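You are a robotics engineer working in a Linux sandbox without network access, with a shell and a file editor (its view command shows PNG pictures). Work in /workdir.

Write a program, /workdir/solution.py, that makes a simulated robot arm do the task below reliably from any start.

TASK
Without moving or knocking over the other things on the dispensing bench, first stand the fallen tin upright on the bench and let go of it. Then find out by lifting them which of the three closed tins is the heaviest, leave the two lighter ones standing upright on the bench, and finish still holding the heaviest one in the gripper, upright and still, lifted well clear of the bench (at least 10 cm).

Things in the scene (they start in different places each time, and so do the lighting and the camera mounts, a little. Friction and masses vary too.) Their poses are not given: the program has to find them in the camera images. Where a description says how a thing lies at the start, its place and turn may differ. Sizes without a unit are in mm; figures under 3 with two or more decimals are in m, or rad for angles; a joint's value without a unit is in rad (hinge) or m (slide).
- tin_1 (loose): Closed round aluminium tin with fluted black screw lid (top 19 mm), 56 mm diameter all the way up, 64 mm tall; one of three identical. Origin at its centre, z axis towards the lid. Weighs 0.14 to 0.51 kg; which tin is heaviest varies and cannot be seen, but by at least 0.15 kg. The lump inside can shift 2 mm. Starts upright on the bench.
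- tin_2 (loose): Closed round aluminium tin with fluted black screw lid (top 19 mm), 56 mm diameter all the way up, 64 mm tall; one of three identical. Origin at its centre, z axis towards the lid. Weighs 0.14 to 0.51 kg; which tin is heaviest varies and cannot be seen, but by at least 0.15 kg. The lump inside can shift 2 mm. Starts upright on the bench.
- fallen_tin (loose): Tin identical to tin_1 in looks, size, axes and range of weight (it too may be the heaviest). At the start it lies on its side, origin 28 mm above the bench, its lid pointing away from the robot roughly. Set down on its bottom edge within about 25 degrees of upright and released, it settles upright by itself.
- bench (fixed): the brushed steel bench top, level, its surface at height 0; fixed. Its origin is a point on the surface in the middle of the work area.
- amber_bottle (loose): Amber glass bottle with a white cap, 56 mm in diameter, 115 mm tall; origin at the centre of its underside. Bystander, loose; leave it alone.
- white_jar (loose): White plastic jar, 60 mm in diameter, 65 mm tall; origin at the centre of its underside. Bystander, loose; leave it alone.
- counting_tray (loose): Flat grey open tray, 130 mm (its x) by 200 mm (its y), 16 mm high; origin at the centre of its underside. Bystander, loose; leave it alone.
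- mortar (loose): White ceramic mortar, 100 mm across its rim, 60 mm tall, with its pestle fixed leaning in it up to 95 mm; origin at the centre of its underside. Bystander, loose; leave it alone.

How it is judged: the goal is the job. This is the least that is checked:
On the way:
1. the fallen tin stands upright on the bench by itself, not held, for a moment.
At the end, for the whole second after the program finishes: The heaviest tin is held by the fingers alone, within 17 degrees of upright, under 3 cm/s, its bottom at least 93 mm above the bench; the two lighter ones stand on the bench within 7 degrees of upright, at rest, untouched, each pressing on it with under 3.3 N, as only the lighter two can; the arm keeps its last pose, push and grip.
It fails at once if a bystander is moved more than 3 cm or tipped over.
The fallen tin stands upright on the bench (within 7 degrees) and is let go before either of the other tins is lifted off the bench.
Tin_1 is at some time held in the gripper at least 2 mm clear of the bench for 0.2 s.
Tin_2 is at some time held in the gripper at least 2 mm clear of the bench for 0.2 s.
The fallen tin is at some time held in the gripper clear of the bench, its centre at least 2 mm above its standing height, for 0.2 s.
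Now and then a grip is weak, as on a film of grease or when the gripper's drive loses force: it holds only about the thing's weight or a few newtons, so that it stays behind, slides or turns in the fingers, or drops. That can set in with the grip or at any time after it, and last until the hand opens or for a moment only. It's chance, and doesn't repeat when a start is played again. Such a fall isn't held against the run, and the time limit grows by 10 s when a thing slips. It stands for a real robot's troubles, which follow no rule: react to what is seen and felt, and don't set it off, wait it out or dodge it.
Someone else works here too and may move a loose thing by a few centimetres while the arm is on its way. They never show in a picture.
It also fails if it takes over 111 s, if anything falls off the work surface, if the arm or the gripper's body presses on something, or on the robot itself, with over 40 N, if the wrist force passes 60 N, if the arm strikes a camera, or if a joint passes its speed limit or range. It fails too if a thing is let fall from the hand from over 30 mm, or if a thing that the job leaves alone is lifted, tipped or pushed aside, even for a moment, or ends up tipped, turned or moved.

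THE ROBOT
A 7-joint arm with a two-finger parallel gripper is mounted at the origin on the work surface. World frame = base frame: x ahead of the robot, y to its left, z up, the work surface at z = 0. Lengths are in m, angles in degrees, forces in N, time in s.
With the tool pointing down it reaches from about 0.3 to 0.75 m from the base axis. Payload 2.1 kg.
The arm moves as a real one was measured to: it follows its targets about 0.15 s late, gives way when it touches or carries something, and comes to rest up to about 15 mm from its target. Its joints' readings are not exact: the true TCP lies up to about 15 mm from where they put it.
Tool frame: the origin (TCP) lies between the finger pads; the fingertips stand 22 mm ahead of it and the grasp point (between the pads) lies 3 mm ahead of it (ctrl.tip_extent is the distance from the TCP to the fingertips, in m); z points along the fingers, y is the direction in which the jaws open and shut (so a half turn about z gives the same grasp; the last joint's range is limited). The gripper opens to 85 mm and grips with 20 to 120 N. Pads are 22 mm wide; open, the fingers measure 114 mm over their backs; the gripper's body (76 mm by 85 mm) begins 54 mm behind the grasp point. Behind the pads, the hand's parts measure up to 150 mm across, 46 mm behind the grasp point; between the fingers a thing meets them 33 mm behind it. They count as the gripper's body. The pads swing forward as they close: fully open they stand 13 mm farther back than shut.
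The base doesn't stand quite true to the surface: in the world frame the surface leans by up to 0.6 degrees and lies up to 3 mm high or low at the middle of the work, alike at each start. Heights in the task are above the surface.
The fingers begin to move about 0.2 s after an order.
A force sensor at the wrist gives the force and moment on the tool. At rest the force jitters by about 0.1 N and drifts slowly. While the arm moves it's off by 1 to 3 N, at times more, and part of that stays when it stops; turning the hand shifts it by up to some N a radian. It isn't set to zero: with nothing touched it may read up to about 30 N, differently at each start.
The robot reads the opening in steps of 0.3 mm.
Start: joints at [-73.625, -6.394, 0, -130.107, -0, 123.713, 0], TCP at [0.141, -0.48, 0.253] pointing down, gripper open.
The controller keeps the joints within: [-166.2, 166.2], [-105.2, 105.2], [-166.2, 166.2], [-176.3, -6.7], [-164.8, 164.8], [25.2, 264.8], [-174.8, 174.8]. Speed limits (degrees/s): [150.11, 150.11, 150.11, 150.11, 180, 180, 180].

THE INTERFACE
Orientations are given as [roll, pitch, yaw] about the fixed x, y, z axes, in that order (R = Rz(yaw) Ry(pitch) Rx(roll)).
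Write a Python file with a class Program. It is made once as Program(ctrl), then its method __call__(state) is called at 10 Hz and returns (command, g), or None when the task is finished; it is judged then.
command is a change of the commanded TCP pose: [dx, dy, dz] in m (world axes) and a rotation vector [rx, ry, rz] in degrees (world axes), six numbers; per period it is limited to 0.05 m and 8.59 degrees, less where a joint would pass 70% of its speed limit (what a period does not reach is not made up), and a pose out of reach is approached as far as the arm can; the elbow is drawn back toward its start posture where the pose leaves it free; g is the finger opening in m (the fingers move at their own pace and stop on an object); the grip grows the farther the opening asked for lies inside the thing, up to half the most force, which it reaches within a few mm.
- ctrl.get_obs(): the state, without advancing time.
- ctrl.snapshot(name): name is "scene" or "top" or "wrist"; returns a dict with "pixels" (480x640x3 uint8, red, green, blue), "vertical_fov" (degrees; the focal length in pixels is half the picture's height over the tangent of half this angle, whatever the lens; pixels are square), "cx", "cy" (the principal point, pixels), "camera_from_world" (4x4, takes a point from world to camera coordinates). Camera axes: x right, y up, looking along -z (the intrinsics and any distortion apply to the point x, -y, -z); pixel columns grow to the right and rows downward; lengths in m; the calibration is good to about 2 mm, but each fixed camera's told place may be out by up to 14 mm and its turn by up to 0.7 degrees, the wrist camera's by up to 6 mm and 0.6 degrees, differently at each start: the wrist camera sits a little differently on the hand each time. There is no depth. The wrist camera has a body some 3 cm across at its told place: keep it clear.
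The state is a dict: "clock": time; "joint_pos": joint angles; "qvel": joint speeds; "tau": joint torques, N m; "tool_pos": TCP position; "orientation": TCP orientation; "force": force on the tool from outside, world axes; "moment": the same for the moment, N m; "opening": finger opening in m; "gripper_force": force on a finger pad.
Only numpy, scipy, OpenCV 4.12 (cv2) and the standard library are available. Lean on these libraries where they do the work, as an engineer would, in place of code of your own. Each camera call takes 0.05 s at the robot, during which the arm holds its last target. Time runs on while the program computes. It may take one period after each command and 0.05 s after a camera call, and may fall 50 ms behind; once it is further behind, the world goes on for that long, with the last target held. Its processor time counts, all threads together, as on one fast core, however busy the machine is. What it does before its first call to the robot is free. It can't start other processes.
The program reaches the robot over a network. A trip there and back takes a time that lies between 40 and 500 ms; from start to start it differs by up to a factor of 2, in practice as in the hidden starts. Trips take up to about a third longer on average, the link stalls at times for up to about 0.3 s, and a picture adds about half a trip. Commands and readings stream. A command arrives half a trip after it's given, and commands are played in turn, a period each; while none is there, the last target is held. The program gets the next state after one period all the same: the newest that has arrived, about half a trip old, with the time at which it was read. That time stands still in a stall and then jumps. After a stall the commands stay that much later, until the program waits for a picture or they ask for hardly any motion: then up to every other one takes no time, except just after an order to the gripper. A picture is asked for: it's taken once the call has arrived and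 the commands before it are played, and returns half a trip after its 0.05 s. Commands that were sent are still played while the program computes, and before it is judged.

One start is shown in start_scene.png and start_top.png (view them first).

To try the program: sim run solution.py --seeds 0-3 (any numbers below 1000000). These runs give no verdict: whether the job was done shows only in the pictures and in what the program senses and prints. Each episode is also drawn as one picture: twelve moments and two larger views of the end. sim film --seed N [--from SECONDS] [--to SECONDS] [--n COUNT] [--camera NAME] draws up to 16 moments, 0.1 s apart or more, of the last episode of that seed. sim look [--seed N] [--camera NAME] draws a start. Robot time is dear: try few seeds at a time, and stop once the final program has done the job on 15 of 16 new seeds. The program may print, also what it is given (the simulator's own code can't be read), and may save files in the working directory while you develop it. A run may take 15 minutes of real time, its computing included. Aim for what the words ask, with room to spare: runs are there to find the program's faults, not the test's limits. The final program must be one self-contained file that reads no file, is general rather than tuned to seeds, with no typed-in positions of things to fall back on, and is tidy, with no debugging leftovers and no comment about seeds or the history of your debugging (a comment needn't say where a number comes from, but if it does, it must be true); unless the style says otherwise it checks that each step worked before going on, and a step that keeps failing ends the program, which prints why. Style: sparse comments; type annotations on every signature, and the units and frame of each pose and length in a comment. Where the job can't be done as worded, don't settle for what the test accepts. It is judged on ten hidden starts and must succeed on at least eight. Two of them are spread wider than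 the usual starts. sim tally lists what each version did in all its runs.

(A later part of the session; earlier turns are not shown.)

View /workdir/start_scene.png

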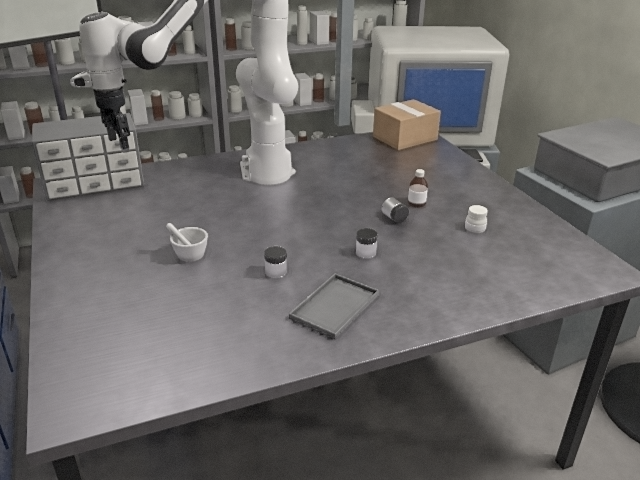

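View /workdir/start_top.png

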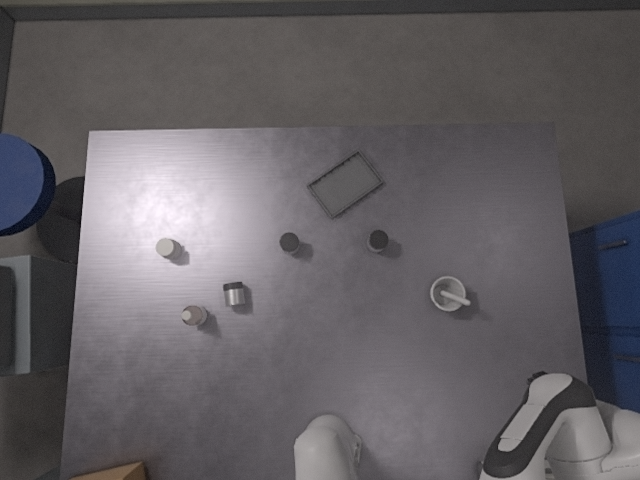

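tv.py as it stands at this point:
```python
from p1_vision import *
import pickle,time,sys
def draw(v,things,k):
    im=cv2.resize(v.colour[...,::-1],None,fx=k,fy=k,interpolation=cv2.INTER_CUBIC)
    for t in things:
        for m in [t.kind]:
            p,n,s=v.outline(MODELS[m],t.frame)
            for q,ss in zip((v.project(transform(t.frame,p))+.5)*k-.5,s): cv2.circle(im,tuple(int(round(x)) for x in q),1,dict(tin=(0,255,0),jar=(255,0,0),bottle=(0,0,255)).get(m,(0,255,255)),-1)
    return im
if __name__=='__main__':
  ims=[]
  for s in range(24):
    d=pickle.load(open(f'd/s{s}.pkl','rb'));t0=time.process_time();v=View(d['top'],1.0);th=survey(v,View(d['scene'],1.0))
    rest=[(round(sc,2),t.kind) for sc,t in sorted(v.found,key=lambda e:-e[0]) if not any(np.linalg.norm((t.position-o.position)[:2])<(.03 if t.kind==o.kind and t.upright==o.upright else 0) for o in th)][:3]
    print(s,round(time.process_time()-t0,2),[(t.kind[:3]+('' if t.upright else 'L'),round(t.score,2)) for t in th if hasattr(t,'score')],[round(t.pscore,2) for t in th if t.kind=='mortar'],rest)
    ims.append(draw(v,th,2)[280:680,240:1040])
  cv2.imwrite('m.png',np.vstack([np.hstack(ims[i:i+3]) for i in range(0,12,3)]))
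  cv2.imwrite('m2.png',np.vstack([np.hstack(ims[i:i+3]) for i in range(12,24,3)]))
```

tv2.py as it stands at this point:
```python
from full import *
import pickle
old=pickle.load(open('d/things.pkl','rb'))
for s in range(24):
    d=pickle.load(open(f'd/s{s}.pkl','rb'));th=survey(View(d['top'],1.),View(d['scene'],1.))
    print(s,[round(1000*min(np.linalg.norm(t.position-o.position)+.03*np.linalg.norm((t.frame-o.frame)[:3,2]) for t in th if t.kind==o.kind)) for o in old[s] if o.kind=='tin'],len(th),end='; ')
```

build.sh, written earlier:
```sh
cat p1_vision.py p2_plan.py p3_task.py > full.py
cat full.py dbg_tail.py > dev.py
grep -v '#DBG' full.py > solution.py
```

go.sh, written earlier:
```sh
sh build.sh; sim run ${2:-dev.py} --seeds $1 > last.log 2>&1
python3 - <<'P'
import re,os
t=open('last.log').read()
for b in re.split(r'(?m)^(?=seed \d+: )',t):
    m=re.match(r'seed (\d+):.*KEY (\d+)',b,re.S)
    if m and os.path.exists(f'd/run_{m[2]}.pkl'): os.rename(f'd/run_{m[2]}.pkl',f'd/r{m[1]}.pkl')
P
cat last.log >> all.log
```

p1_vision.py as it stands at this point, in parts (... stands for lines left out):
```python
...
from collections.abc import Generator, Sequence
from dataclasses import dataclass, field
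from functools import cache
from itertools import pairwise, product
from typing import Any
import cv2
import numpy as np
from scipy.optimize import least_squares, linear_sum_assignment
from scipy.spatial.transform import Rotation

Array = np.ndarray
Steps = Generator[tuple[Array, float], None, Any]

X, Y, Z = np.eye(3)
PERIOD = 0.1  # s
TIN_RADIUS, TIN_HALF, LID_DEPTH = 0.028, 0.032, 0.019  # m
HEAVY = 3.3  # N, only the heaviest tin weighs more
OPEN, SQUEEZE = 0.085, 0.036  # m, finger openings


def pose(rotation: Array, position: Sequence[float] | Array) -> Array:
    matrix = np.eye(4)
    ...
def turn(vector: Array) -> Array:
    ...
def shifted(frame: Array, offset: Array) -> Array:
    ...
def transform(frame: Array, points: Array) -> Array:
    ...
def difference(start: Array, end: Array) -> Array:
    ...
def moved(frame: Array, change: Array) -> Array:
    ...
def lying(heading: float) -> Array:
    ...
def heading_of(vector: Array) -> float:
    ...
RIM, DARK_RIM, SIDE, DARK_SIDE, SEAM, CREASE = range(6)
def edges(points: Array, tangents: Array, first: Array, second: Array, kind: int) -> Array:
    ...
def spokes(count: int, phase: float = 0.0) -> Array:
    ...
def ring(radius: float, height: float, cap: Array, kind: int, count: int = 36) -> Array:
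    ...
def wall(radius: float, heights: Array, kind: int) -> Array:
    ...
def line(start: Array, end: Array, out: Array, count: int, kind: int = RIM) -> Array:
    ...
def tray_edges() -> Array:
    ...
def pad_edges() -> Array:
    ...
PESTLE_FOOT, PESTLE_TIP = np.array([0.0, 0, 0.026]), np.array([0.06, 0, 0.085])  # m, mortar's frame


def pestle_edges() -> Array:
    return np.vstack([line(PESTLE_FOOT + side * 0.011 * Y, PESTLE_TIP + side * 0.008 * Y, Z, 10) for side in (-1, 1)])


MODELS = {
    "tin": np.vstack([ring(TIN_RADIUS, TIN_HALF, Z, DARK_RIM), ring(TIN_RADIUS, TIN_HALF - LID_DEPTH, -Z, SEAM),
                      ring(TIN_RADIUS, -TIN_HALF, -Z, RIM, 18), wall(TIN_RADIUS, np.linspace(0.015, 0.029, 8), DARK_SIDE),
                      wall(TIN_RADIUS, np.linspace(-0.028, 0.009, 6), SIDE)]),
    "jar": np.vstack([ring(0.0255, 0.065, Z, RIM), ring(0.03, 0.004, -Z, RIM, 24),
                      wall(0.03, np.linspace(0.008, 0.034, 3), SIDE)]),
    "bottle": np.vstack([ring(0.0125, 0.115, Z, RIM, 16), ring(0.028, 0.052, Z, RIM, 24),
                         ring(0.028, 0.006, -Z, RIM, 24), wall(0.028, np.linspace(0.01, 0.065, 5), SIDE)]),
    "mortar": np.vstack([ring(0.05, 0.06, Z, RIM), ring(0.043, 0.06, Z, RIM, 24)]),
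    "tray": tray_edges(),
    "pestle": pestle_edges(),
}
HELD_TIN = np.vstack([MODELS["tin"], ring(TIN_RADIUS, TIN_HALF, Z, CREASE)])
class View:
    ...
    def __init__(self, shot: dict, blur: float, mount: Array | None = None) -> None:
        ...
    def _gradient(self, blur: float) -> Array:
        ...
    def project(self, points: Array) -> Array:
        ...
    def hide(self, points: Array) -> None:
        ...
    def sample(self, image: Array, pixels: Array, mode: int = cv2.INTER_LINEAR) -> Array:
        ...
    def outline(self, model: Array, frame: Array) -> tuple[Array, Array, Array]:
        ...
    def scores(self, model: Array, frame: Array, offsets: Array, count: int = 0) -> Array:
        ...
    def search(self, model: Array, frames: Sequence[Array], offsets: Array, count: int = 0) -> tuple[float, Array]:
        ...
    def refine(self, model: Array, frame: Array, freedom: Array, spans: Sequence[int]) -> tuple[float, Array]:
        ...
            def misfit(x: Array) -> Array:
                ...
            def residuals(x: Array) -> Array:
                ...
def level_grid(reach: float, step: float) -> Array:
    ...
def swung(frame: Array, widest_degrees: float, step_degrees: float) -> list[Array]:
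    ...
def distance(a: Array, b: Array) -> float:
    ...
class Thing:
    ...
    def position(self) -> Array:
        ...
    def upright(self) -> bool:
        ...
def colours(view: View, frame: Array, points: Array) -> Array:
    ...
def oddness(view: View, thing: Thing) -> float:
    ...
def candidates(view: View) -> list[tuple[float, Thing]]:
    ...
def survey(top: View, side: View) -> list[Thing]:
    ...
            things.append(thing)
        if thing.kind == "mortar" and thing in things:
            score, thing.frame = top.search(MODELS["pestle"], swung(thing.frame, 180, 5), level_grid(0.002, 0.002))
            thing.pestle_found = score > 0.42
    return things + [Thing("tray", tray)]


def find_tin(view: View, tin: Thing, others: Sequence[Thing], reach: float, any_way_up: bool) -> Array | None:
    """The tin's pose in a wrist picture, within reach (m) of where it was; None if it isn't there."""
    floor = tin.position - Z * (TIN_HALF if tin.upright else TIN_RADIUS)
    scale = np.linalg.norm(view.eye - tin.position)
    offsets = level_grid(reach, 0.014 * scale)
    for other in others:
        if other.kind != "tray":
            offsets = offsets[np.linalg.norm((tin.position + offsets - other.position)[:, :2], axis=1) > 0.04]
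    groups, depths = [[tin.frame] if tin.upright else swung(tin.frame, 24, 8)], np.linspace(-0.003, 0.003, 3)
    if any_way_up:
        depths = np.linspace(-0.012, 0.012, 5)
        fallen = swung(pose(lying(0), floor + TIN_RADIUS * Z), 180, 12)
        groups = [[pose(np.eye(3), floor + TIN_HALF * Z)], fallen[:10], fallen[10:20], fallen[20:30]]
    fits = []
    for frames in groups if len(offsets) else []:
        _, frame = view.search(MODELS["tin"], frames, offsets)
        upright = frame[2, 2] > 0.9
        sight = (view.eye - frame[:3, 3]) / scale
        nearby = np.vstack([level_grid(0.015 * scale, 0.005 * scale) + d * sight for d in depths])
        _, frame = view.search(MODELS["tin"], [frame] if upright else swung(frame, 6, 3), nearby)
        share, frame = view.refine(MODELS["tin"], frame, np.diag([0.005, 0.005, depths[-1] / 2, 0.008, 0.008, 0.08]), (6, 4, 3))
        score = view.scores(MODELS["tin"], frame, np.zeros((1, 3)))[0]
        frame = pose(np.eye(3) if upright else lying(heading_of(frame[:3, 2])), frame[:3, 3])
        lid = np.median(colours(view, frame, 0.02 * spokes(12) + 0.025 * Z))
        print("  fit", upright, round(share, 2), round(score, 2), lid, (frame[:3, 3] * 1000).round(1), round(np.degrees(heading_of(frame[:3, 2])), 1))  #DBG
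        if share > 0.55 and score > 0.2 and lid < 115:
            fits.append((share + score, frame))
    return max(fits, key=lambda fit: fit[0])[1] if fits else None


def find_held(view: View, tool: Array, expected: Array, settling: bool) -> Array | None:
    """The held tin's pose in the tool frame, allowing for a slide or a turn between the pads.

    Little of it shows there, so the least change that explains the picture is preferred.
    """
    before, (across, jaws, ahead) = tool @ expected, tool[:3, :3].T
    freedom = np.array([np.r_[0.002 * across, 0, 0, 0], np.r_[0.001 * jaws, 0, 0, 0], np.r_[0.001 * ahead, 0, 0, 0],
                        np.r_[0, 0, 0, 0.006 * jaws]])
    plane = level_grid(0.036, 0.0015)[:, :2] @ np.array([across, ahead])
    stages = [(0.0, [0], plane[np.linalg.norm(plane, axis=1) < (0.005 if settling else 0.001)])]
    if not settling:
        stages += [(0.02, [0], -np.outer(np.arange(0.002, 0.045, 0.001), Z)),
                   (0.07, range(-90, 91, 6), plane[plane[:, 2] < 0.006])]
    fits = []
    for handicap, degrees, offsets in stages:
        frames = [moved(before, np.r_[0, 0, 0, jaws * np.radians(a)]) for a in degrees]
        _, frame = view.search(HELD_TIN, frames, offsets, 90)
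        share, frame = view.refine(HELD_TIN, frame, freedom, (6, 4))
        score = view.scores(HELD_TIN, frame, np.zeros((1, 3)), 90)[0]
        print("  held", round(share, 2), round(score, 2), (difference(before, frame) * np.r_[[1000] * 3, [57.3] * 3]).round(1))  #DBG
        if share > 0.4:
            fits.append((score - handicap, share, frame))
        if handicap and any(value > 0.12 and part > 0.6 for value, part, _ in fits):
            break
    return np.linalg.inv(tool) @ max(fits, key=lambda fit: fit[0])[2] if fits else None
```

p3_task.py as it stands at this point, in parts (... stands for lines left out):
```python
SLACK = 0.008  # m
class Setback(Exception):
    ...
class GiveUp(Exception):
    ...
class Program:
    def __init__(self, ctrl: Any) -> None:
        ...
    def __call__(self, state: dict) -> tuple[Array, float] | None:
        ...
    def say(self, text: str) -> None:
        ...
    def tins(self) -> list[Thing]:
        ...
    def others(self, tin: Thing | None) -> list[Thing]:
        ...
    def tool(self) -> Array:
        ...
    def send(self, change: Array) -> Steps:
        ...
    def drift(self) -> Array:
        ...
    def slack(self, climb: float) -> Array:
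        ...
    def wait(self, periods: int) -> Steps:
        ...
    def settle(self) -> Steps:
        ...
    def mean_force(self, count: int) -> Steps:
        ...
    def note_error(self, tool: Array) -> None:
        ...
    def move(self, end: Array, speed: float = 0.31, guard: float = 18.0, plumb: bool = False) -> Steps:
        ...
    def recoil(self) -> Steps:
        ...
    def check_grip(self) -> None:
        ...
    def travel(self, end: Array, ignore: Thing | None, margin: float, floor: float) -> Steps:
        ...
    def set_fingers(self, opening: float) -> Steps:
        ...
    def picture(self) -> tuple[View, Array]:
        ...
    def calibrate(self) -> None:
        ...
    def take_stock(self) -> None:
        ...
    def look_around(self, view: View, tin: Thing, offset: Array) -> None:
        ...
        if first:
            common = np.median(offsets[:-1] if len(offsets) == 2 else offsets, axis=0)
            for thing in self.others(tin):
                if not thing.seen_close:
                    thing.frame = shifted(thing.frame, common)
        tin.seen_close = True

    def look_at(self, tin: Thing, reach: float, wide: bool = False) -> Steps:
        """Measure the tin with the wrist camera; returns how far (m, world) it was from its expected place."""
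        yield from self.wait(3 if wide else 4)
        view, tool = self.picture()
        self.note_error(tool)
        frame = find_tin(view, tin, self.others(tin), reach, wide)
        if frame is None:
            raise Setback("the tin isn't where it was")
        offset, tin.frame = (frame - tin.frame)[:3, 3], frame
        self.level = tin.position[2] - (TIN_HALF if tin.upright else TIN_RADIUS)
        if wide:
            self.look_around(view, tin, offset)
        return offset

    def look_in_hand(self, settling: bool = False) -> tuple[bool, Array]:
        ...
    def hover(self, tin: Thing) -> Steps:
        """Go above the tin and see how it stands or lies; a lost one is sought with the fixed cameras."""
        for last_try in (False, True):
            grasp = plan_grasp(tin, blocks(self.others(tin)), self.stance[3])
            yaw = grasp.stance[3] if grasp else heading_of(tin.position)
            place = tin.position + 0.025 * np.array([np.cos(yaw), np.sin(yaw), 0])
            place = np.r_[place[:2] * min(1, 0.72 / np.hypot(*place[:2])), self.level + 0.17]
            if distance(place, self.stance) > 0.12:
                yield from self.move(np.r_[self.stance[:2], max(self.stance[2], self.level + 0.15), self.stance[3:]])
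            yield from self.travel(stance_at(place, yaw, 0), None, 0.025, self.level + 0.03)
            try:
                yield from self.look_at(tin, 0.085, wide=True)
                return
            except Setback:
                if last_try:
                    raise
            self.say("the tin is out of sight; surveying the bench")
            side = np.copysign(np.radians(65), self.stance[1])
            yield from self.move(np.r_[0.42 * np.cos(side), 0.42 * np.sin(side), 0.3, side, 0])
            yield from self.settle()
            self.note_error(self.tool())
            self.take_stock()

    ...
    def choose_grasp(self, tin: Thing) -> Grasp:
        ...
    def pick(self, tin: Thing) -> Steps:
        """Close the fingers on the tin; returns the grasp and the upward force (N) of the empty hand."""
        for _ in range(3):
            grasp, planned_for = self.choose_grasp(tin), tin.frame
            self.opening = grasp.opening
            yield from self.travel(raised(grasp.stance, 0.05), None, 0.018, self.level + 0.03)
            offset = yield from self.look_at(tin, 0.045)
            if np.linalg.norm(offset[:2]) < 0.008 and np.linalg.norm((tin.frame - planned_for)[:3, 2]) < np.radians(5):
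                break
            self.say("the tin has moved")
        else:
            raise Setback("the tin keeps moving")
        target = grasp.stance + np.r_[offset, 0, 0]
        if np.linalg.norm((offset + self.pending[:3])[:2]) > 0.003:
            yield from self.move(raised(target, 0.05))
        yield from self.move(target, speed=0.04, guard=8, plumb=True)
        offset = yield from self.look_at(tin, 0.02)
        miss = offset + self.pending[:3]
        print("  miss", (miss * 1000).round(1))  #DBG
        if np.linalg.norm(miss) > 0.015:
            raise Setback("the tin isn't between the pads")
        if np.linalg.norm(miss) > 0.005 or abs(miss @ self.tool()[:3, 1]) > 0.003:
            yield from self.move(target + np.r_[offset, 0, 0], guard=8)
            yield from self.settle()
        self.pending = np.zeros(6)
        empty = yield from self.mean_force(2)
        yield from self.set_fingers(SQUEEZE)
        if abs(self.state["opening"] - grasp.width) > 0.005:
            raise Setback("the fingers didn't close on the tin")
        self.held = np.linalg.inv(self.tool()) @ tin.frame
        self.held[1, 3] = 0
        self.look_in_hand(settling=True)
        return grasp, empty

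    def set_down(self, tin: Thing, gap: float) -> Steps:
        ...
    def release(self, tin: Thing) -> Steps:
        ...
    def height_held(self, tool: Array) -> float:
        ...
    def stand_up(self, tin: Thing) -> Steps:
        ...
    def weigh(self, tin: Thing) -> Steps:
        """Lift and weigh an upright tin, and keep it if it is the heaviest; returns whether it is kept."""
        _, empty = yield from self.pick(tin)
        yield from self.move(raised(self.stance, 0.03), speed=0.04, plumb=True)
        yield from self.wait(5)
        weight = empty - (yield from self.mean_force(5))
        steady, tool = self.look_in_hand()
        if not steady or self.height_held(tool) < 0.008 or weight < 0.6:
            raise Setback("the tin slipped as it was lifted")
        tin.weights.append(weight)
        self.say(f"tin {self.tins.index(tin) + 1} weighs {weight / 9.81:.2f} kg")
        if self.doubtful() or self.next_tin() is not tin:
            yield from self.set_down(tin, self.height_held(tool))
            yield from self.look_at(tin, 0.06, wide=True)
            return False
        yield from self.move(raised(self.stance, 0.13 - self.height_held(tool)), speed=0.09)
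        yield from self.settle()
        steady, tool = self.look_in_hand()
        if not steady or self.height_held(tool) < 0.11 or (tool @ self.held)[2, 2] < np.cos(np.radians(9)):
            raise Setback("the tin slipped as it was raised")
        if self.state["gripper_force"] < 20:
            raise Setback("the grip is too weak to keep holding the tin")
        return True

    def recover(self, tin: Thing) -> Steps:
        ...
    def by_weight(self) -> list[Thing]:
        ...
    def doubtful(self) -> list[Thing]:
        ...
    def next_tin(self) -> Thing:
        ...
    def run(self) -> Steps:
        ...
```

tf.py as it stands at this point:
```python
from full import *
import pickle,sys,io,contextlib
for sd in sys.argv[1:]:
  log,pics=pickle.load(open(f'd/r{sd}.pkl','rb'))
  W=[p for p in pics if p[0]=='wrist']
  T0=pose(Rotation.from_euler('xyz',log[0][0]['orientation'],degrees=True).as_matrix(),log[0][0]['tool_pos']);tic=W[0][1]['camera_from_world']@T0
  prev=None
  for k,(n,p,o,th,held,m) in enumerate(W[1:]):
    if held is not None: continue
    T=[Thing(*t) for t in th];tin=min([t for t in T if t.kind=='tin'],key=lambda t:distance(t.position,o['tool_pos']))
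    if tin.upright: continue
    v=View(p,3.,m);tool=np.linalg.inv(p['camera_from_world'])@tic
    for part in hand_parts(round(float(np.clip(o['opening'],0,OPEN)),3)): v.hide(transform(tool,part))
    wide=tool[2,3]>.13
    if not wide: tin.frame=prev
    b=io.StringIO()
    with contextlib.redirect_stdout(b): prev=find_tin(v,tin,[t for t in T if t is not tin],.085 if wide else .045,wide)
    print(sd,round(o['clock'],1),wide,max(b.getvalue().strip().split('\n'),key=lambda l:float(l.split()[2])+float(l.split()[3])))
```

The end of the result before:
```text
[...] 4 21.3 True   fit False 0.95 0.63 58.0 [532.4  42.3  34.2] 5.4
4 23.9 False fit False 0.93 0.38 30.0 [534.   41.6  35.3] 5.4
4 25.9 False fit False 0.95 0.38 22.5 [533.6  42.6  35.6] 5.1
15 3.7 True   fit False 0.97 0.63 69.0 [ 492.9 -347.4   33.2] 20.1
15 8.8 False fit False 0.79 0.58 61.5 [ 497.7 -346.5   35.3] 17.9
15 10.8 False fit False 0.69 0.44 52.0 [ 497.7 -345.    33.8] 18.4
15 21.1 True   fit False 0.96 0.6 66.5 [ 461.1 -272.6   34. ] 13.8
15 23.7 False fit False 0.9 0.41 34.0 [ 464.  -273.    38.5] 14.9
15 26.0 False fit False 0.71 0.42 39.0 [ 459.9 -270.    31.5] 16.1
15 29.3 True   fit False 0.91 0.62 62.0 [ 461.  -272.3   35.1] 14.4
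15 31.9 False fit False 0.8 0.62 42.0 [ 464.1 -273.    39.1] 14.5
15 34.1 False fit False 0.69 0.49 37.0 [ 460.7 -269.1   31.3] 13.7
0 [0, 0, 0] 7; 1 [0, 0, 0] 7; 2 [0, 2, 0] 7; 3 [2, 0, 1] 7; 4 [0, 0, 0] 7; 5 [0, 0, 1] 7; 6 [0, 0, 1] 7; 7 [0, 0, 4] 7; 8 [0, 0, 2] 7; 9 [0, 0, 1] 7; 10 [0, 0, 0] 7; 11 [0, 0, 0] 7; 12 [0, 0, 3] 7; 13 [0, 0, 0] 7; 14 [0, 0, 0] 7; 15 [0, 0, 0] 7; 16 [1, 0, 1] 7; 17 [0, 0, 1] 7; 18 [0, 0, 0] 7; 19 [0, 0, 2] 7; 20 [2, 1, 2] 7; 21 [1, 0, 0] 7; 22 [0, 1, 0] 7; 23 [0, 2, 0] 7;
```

```bash
cd /workdir; cat >> tf.py <<'E'
    from tv import draw
    if not wide:
      u=v.project(prev[:3,3]).astype(int);im=draw(v,[Thing('tin',prev)],2);ims=globals().setdefault('IM',[]);y=min(2*u[1]-220,520);ims.append(im[y:y+440,2*u[0]-230:2*u[0]+230])
cv2.imwrite('m.png',np.vstack([np.hstack(ims[i:i+4]) for i in range(0,12,4)]))
E
python3 tf.py 0 1 15 >/dev/null
```

View /workdir/m.png

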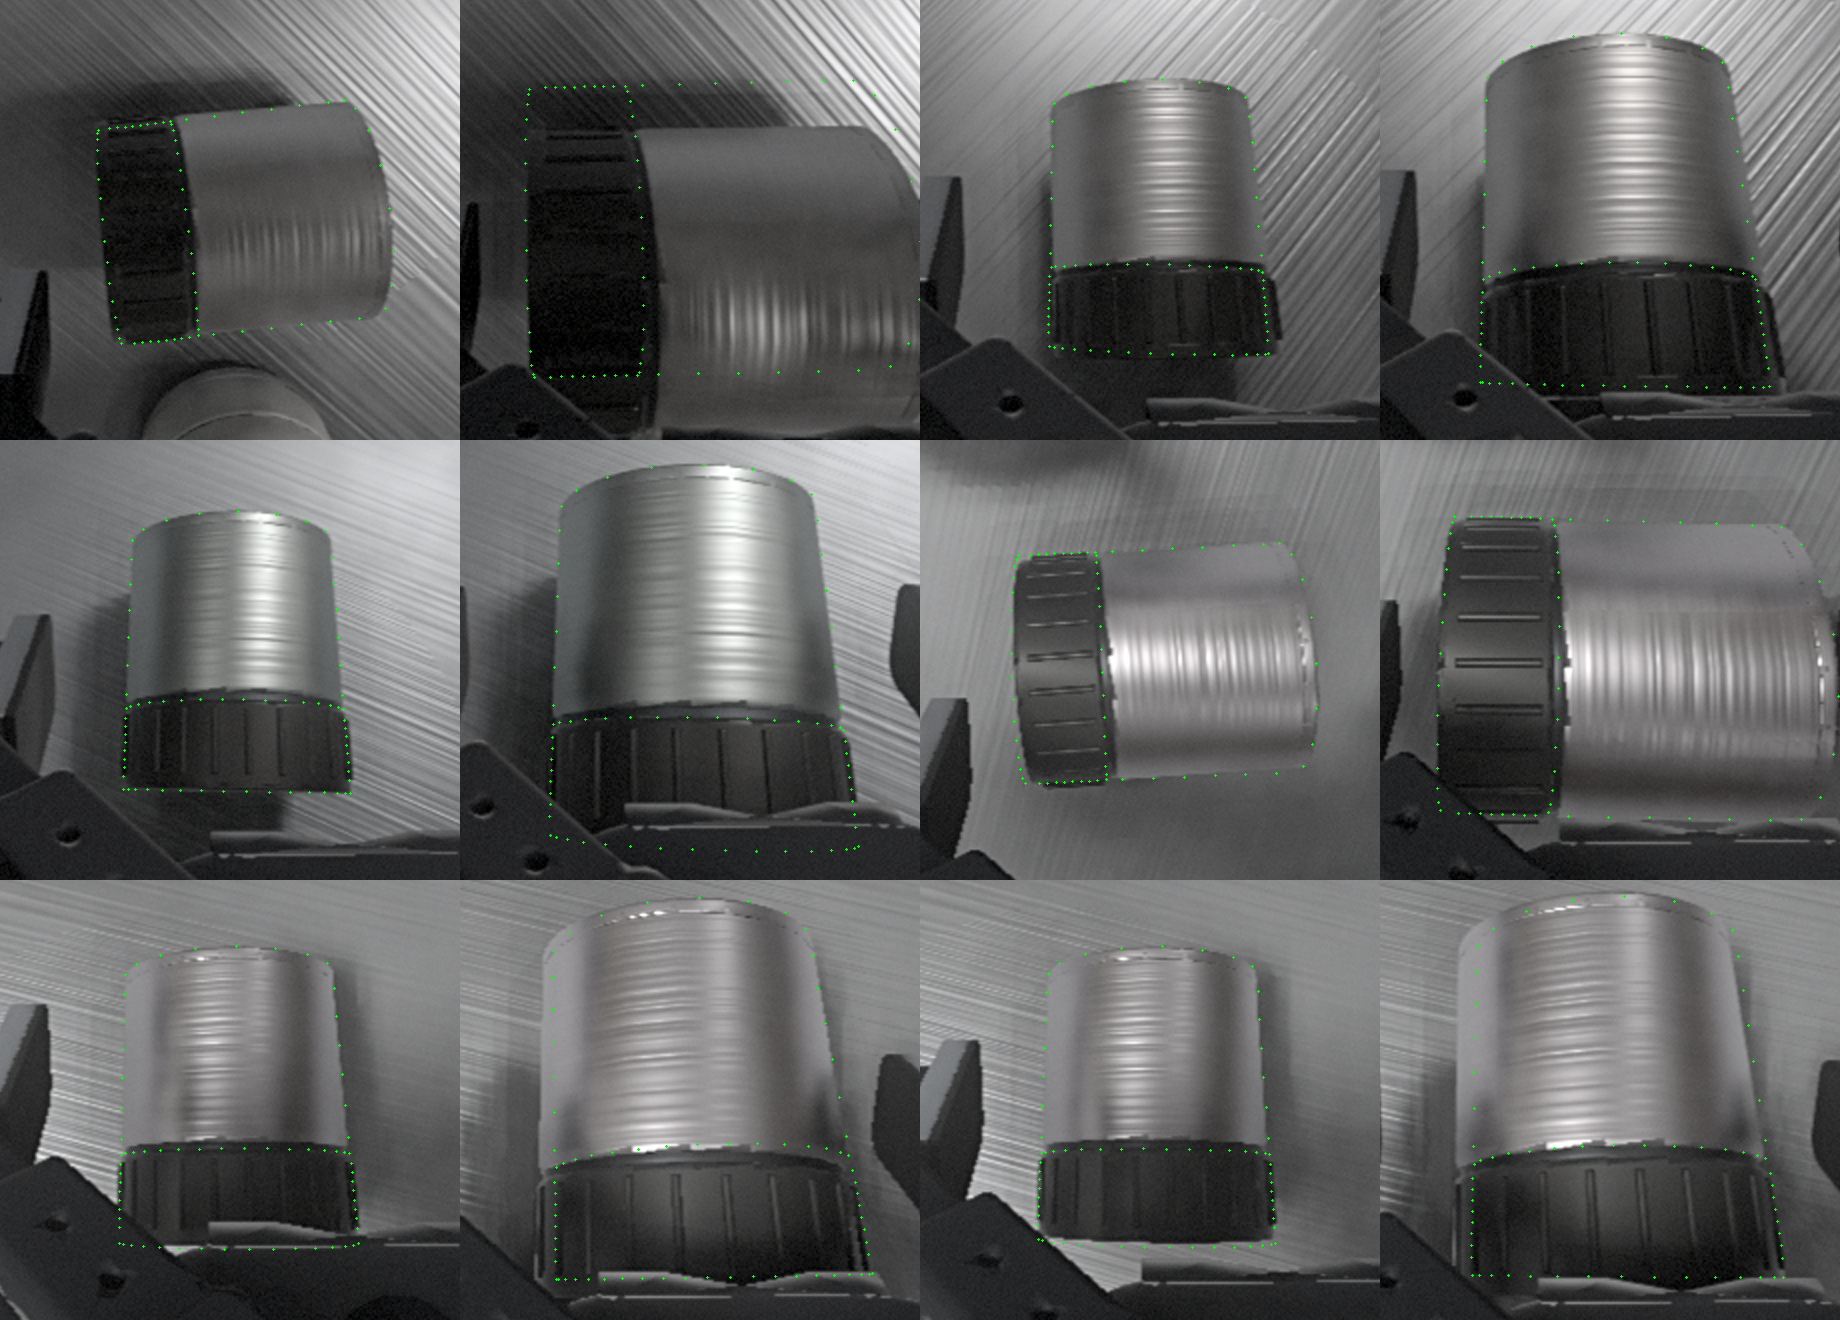

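```bash
cd /workdir; python3 - <<'E'
def sub(s,a,b,n=1):
    assert s.count(a)>=1,a
    return s.replace(a,b)
s=open('p1_vision.py').read()
i=s.index('    "tin": np.vstack');j=s.index('    "jar": np.vstack')
s=s[:i]+'''    "tin": np.vstack([ring(TIN_RADIUS, TIN_HALF, Z, DARK_RIM), wall(0.0284, np.linspace(0.015, 0.029, 8), DARK_SIDE),
                      ring(0.0277, 0.012, -Z, SEAM), wall(0.0275, np.linspace(-0.028, 0.009, 6), SIDE),
                      ring(0.0272, -TIN_HALF, -Z, RIM, 18)]),
'''+s[j:]
s=sub(s,"TIN_RADIUS, TIN_HALF, LID_DEPTH = 0.028, 0.032, 0.019","TIN_RADIUS, TIN_HALF = 0.028, 0.032")
i=s.index('def find_tin');j=s.index('def find_held')
s=s[:i]+'''def fit_tin(view: View, frames: Sequence[Array], offsets: Array, play: float) -> tuple[float, Array]:
    """Quality (0 for no tin) and pose of the best fit; play (m) is how far it may stray from a coarse match."""
    _, frame = view.search(MODELS["tin"], frames, offsets)
    upright = frame[2, 2] > 0.9
    sight = (view.eye - frame[:3, 3]) / np.linalg.norm(view.eye - frame[:3, 3])
    nearby = np.vstack([level_grid(play / 2, play / 8) + depth * sight for depth in np.linspace(-play, play, 5)])
    _, frame = view.search(MODELS["tin"], [frame] if upright else swung(frame, 300 * play, 150 * play), nearby)
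    share, frame = view.refine(MODELS["tin"], frame, play * np.diag([0.5, 0.5, 0.5, 1, 1, 8]), (6, 4, 3))
    score = view.scores(MODELS["tin"], frame, np.zeros((1, 3)))[0]
    frame = pose(np.eye(3) if upright else lying(heading_of(frame[:3, 2])), frame[:3, 3])
    lid = np.median(colours(view, frame, 0.02 * spokes(12) + 0.025 * Z))
    print("  fit", upright, round(share, 2), round(score, 2), lid, (frame[:3, 3] * 1000).round(1), round(np.degrees(heading_of(frame[:3, 2])), 1))  #DBG
    return (share + score if share > 0.45 and share + score > 0.8 and lid < 115 else 0.0), frame


def find_tin(view: View, tin: Thing, others: Sequence[Thing], doubt: float | None) -> Array | None:
    """The tin's pose in a wrist picture, or None.

    doubt (m) is how far off its known pose may be if nothing has disturbed it; None if it may lie any way round.
    """
    offsets = level_grid(0.05 if doubt else 0.09, 0.014 * np.linalg.norm(view.eye - tin.position))
    for other in others:
        if other.kind != "tray" and distance(other.position, tin.position) > 0.04:
            offsets = offsets[np.linalg.norm((tin.position + offsets - other.position)[:, :2], axis=1) > 0.04]
    if doubt:
        quality, frame = fit_tin(view, [tin.frame], level_grid(doubt, doubt / 4), doubt)
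        fits = [(quality and quality + 0.3, frame),
                fit_tin(view, [tin.frame] if tin.upright else swung(tin.frame, 40, 8), offsets, 0.005)]
    else:
        floor = tin.position - Z * (TIN_HALF if tin.upright else TIN_RADIUS)
        fallen = swung(pose(lying(0), floor + TIN_RADIUS * Z), 180, 12)
        groups = [[pose(np.eye(3), floor + TIN_HALF * Z)], fallen[:10], fallen[10:20], fallen[20:30]]
        fits = [fit_tin(view, frames, offsets, 0.012) for frames in groups]
    quality, frame = max(fits, key=lambda fit: fit[0])
    return frame if quality > (0 if doubt else 1) else None


'''+s[j:]
open('p1_vision.py','w').write(s)
s=open('p3_task.py').read()
s=sub(s,"tin: Thing, reach: float, wide: bool = False)","tin: Thing, doubt: float | None = None)")
s=sub(s,"3 if wide else 4","4 if doubt else 3");s=sub(s,"self.others(tin), reach, wide)","self.others(tin), doubt)");s=sub(s,"        if wide:","        if not doubt:")
s=sub(s,"look_at(tin, 0.085, wide=True)","look_at(tin)");s=sub(s,"look_at(tin, 0.06, wide=True)","look_at(tin)")
s=sub(s,"look_at(tin, 0.045)","look_at(tin, 0.005)");s=sub(s,"look_at(tin, 0.02)","look_at(tin, 0.0015)")
s=sub(s,"np.linalg.norm(offset[:2]) < 0.008","np.linalg.norm(offset[:2]) < 0.01")
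open('p3_task.py','w').write(s)
s=open('tf.py').read()
s=sub(s,".085 if wide else .045,wide)","None if wide else .005 if tool[2,3]>.065 else .0015)")
s=sub(s,"max(b.getvalue().strip().split('\\n'),key=lambda l:float(l.split()[2])+float(l.split()[3]))","b.getvalue().strip().replace('\\n',' |') if not wide else sorted([round(float(l.split()[2])+float(l.split()[3]),2) for l in b.getvalue().strip().split('\\n')]),(prev[:3,3]*1000).round(1)")
open('tf.py','w').write(s)
E
sh build.sh; python3 tf.py 0 1 15 4; python3 tv2.py
```

```text
0 5.3 True [0.82, 0.84, 1.31, 1.47] [506.1 206.7  34.9]
0 9.4 False fit False 0.76 0.55 18.5 [500.5 200.8  36.1] -41.4 |  fit False 0.8 0.55 18.0 [500.3 200.4  36.5] -41.0 [500.5 200.8  36.1]
0 11.8 False fit False 0.79 0.45 15.5 [497.8 200.9  35.9] -40.0 |  fit False 0.75 0.45 15.0 [497.6 200.8  35.8] -39.6 [497.8 200.9  35.9]
0 22.7 True [0.86, 0.86, 0.88, 1.5] [401.4 228.4  35.6]
0 25.4 False fit False 0.91 0.52 25.0 [399.7 226.2  33.7] -44.3 |  fit False 0.91 0.52 25.0 [399.7 226.2  33.5] -44.3 [399.7 226.2  33.7]
0 28.0 False fit False 0.88 0.53 24.5 [399.3 226.2  33.9] -44.4 |  fit False 0.94 0.46 26.0 [399.6 225.8  34.3] -44.8 [399.3 226.2  33.9]
1 5.4 True [0.69, 0.71, 0.73, 1.33] [450.5 295.2  36.3]
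1 8.1 False fit False 0.92 0.54 45.5 [451.5 293.5  35.2] 22.5 |  fit False 0.96 0.54 45.5 [451.5 293.5  35.3] 22.5 [451.5 293.5  35.2]
1 10.4 False fit False 0.87 0.41 38.0 [450.2 294.6  35.2] 23.1 |  fit False 0.83 0.41 38.0 [450.2 294.6  35.1] 23.2 [450.2 294.6  35.2]
15 3.7 True [0.89, 0.95, 1.14, 1.61] [ 493.  -347.1   34.1]
15 8.8 False fit False 0.94 0.62 69.5 [ 496.7 -346.8   35.4] 19.8 |  fit False 0.93 0.62 69.5 [ 496.7 -346.8   35.4] 19.8 [ 496.7 -346.8   35.4]
15 10.8 False fit False 0.88 0.47 49.5 [ 497.7 -345.5   35.4] 19.6 |  fit False 0.83 0.49 53.5 [ 497.3 -345.1   32.2] 20.3 [ 497.7 -345.5   35.4]
15 21.1 True [0.82, 0.92, 0.98, 1.62] [ 461.2 -272.6   34.2]
15 23.7 False fit False 0.9 0.44 33.5 [ 463.6 -272.9   38.7] 14.7 |  fit False 0.9 0.44 34.0 [ 463.6 -273.    38.7] 14.8 [ 463.6 -272.9   38.7]
15 26.0 False fit False 0.86 0.39 35.0 [ 463.4 -271.4   37.4] 14.8 |  fit False 0.86 0.37 37.5 [ 461.  -268.3   28.6] 13.8 [ 463.4 -271.4   37.4]
15 29.3 True [0.96, 1.12, 1.13, 1.58] [ 461.1 -272.2   34.9]
15 31.9 False fit False 0.89 0.6 41.5 [ 463.2 -273.    37.8] 14.6 |  fit False 0.89 0.6 41.5 [ 463.2 -273.    37.8] 14.5 [ 463.2 -273.    37.8]
15 34.1 False fit False 0.84 0.39 33.5 [ 463.4 -271.5   37.7] 14.6 |  fit False 0.84 0.47 39.0 [ 461.2 -268.7   29.2] 13.9 [ 463.4 -271.5   37.7]
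4 5.4 True [0.37, 0.84, 1.08, 1.48] [697.9  82.4  30.8]
4 8.2 False fit False 1.0 0.65 45.0 [696.1  82.2  34.6] 1.6 |  fit False 1.0 0.65 45.0 [696.1  82.2  34.5] 1.6 [696.1  82.2  34.6]
4 10.6 False fit False 0.75 0.31 41.0 [695.   83.7  34.8] 1.9 |  fit False 0.75 0.32 40.5 [695.2  83.6  34.9] 1.9 [695.   83.7  34.8]
4 21.3 True [0.84, 1.2, 1.2, 1.62] [532.7  42.2  34.6]
4 23.9 False fit False 0.95 0.38 29.5 [533.5  41.3  36.7] 5.5 |  fit False 0.95 0.38 29.5 [533.5  41.4  36.9] 5.4 [533.5  41.3  36.7]
4 25.9 False fit False 0.93 0.37 21.0 [533.1  42.3  36.3] 5.4 |  fit False 0.93 0.37 21.0 [533.3  42.3  36.5] 5.4 [533.1  42.3  36.3]
0 [0, 0, 0] 7; 1 [0, 3, 2] 7; 2 [1, 1, 0] 7; 3 [2, 0, 1] 7; 4 [0, 0, 0] 7; 5 [0, 1, 1] 7; 6 [0, 0, 1] 7; 7 [0, 0, 4] 7; 8 [1, 0, 2] 7; 9 [0, 2, 1] 7; 10 [0, 0, 2] 7; 11 [1, 0, 2] 7; 12 [0, 0, 3] 7; 13 [0, 0, 1] 7; 14 [0, 0, 0] 7; 15 [2, 0, 0] 7; 16 [1, 0, 1] 7; 17 [2, 0, 1] 7; 18 [0, 2, 2] 7; 19 [0, 0, 3] 7; 20 [2, 1, 2] 7; 21 [1, 1, 0] 7; 22 [2, 1, 0] 7; 23 [0, 2, 1] 7;
```

```bash
cd /workdir; python3 - <<'E'
s=open('p1_vision.py').read()
s=s.replace('''    return (share + score if share > 0.45 and share + score > 0.8 and lid < 115 else 0.0), frame''','''    plausible = share > 0.45 and share + score > 0.8 and lid < 115 and abs(frame[2, 3] - frames[0][2, 3]) < 0.028
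    return (share + score if plausible else 0.0), frame''')
open('p1_vision.py','w').write(s)
E
sh go.sh 6,7,13,24,25,26 ; grep -v -e "  held" -e "fit " -e " nb " -e inhand -e drawn -e printed last.log
```

```text
seed 6: ran (82.88 s, 2.55 s of it while the program computed)
  peaks (forces smoothed over 0.04 s; joint_speed as a share of its limit): {'wrist_N': 10.9, 'joint_speed': 0.49}
      grasp [-65.   0.] 0.085 0.064 0.0466 False
      miss [ 4.1  0.3 -3.7]
     12.5 s: laying the fallen tin where it can be stood up
      place [ 0.507 -0.185  0.04 ] [-50.   0.]
      touch -2.8 18 90.2 [ -21.   23.    1. -129.   -2.  150.   32.]
      grasp [ 39. -40.] 0.085 0.056 0.0451 True
      miss [ 4.6  1.  -7.6]
     29.2 s: standing the fallen tin up
      place [ 0.501 -0.182  0.049] [-20.  50.]
      touch -6.2 21 1.7 [ -23.   36.    4. -152.    2.  236.   -3.]
      grasp [-21.   0.] 0.085 0.056 0.0706 False
      miss [ 4.3  0.3 -2.8]
     49.5 s: tin 3 weighs 0.28 kg
      touch -0.4 17 0.7 [ -21.   22.    0. -128.   -1.  149.    2.]
      grasp [-23.   0.] 0.085 0.056 0.0698 False
      miss [ 3.   1.4 -3.4]
     63.7 s: tin 1 weighs 0.21 kg
      touch 0.4 16 0.3 [  -4.   19.    1. -131.   -1.  150.   20.]
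      grasp [18.  0.] 0.085 0.056 0.0363 False
      miss [ 1.6  3.  -4. ]
     79.2 s: tin 2 weighs 0.46 kg
     81.4 s: holding tin 2, the heaviest
    KEY 241121
seed 7: ran (61.74 s, 2.42 s of it while the program computed)
  peaks (forces smoothed over 0.04 s; joint_speed as a share of its limit): {'wrist_N': 9.39, 'joint_speed': 0.43}
      grasp [-10. -40.] 0.085 0.056 0.0126 True
      miss [ 2.4  1.6 -5.8]
     13.2 s: standing the fallen tin up
      place [0.499 0.182 0.045] [20. 50.]
      touch -1.7 15 1.1 [  22.   36.   -3. -152.   -2.  237.    3.]
      grasp [19.  0.] 0.085 0.056 0.0544 False
      miss [ 0.1  2.7 -2.5]
     31.5 s: tin 3 weighs 0.24 kg
      touch -1.3 17 1.0 [  20.   21.   -1. -128.   -1.  148.    1.]
      grasp [13.  0.] 0.085 0.056 0.0432 False
      miss [ 2.3  1.4 -3.8]
     44.8 s: tin 1 weighs 0.18 kg
      touch -1.5 15 0.5 [   4.   29.   -1. -114.    1.  142.  -10.]
      grasp [6. 0.] 0.085 0.056 0.104 False
      miss [ 2.6  1.  -2.5]
     58.3 s: tin 2 weighs 0.46 kg
     60.3 s: holding tin 2, the heaviest
    KEY 568931
seed 13: ran (108.01 s, 3.3 s of it while the program computed)
  peaks (forces smoothed over 0.04 s; joint_speed as a share of its limit): {'wrist_N': 10.95, 'joint_speed': 0.47}
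      grasp [-67.   0.] 0.085 0.064 0.0288 False
      miss [ 1.3  1.5 -3.3]
     12.1 s: laying the fallen tin where it can be stood up
      place [0.492 0.228 0.043] [-50.   0.]
      touch -0.0 10 90.4 [  22.   22.    3. -128.   -2.  149.   77.]
      grasp [ 40. -40.] 0.085 0.056 0.0453 True
      miss [ 3.9  5.1 -4.8]
     27.9 s: standing the fallen tin up
      place [0.484 0.226 0.05 ] [25. 50.]
      touch -5.0 19 0.6 [  25.   38.    1. -151.    1.  240.   -1.]
      grasp [20.  0.] 0.085 0.056 0.0359 False
      miss [-2.1  1.2 -3.1]
     48.0 s: tin 2 weighs 0.19 kg
      touch 0.0 13 0.2 [  11.   23.   -1. -125.    1.  148.  -10.]
      grasp [21.  0.] 0.085 0.056 0.052 False
      miss [ 2.2  0.3 -2. ]
     61.2 s: tin 1 weighs 0.27 kg
      touch -0.6 13 0.9 [ -18.    9.   -1. -149.    3.  157.  -42.]
      grasp [24.  0.] 0.085 0.056 0.0364 False
      miss [ 1.8  2.8 -2.9]
     75.1 s: the tin slipped as it was lifted
      touch -21.4 31 1.9 [  23.   21.    1. -127.   -3.  146.    3.]
      grasp [23.  0.] 0.085 0.056 0.0344 False
      miss [ 1.5  2.7 -4.7]
     88.4 s: tin 3 weighs 0.51 kg
     90.5 s: the tin slipped as it was raised
      touch -19.7 30 1.2 [  23.   21.    0. -128.   -1.  149.    1.]
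      grasp [24.  0.] 0.085 0.056 0.0344 False
      miss [ 1.4  2.3 -2.8]
    104.6 s: tin 3 weighs 0.50 kg
    106.6 s: holding tin 3, the heaviest
    KEY 533213
seed 24: ran (92.59 s, 3.3 s of it while the program computed)
  peaks (forces smoothed over 0.04 s; joint_speed as a share of its limit): {'wrist_N': 12.28, 'joint_speed': 0.71}
      grasp [-27. -40.] 0.085 0.056 0.0378 True
      miss [ 5.9  0.4 -4.8]
     13.0 s: the tin dropped out of the fingers
      grasp [-27. -40.] 0.085 0.056 0.0371 True
      miss [ 6.8 -0.9 -5.6]
     24.7 s: the hand met something
      touch -2.5 15 90.4 [-12.  44.   4. -90.   8.  96.  15.]
      grasp [-26. -40.] 0.085 0.056 0.0382 True
      miss [ 5.2  0.  -6.3]
     38.7 s: standing the fallen tin up
      place [0.492 0.002 0.045] [-15.  50.]
      touch -2.0 16 3.7 [  -4.   15.    7. -148. -153.  145.  167.]
      grasp [-11.   0.] 0.085 0.056 0.0416 False
      miss [ 3.1  3.3 -6.1]
     60.8 s: tin 1 weighs 0.20 kg
      touch -1.1 17 0.3 [  19.   22.    1. -128.   -0.  150.   31.]
      grasp [43.  0.] 0.085 0.056 0.0347 False
      miss [ 4.5  0.1 -3.9]
     75.5 s: tin 2 weighs 0.19 kg
      touch -1.3 15 1.6 [-16.  39.  -0. -96.   2. 133. -61.]
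      grasp [39.  0.] 0.085 0.056 0.0505 False
      miss [ 2.5  1.3 -1.6]
     89.0 s: tin 3 weighs 0.49 kg
     91.1 s: holding tin 3, the heaviest
    KEY 54756
seed 25: ran (76.44 s, 2.91 s of it while the program computed)
  peaks (forces smoothed over 0.04 s; joint_speed as a share of its limit): {'wrist_N': 8.11, 'joint_speed': 0.67}
      grasp [ 19. -40.] 0.085 0.056 0.0408 True
      miss [ 1.9  1.  -4.8]
     12.7 s: standing the fallen tin up
      place [0.5   0.182 0.046] [20. 50.]
      touch -2.9 18 1.5 [  12.   38.    8. -151.    3.  240.   -6.]
      grasp [12.  0.] 0.085 0.056 0.0671 False
      miss [ 0.8  2.  -2.6]
     32.6 s: tin 2 weighs 0.22 kg
      touch -0.5 15 0.2 [   3.   26.   -1. -119.    0.  146.  -10.]
      grasp [62.  0.] 0.085 0.056 0.0289 False
      miss [-2.   2.6 -2.9]
     46.1 s: tin 1 weighs 0.28 kg
      touch -0.2 14 1.2 [ -17.   19.   -1. -132.    2.  151.  -81.]
      grasp [59.  0.] 0.085 0.056 0.0741 False
      miss [ 2.1  3.6 -2.6]
     60.1 s: the tin slipped as it was lifted
      touch -8.6 23 16.9 [  18.   21.    1. -129.   -2.  150.  -38.]
      grasp [58.  0.] 0.085 0.056 0.0712 False
      miss [ 1.8  3.5 -2.9]
     73.0 s: tin 3 weighs 0.48 kg
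     75.0 s: holding tin 3, the heaviest
    KEY 787915
seed 26: ran (64.9 s, 2.58 s of it while the program computed)
  peaks (forces smoothed over 0.04 s; joint_speed as a share of its limit): {'wrist_N': 8.53, 'joint_speed': 0.42}
      grasp [ -5. -40.] 0.085 0.056 0.0268 True
      miss [ 5.6  2.4 -6.6]
     13.5 s: standing the fallen tin up
      place [0.557 0.15  0.046] [15. 50.]
      touch -0.9 13 0.8 [  18.   39.   -3. -145.   -1.  234.    3.]
      grasp [8. 0.] 0.085 0.056 0.0529 False
      miss [ 1.2  0.8 -2.3]
     33.9 s: tin 2 weighs 0.20 kg
      touch 0.5 14 0.4 [  -1.   26.   -1. -119.    1.  143.  -11.]
      grasp [1. 0.] 0.085 0.056 0.0887 False
      miss [ 2.8  1.2 -2. ]
     47.4 s: tin 1 weighs 0.22 kg
      touch -0.2 15 0.3 [ -17.   14.   -1. -140.    1.  155.  -20.]
      grasp [4. 0.] 0.085 0.056 0.0617 False
      miss [ 2.   2.9 -2. ]
     61.4 s: tin 3 weighs 0.47 kg
     63.5 s: holding tin 3, the heaviest
    KEY 577665
6 run
```

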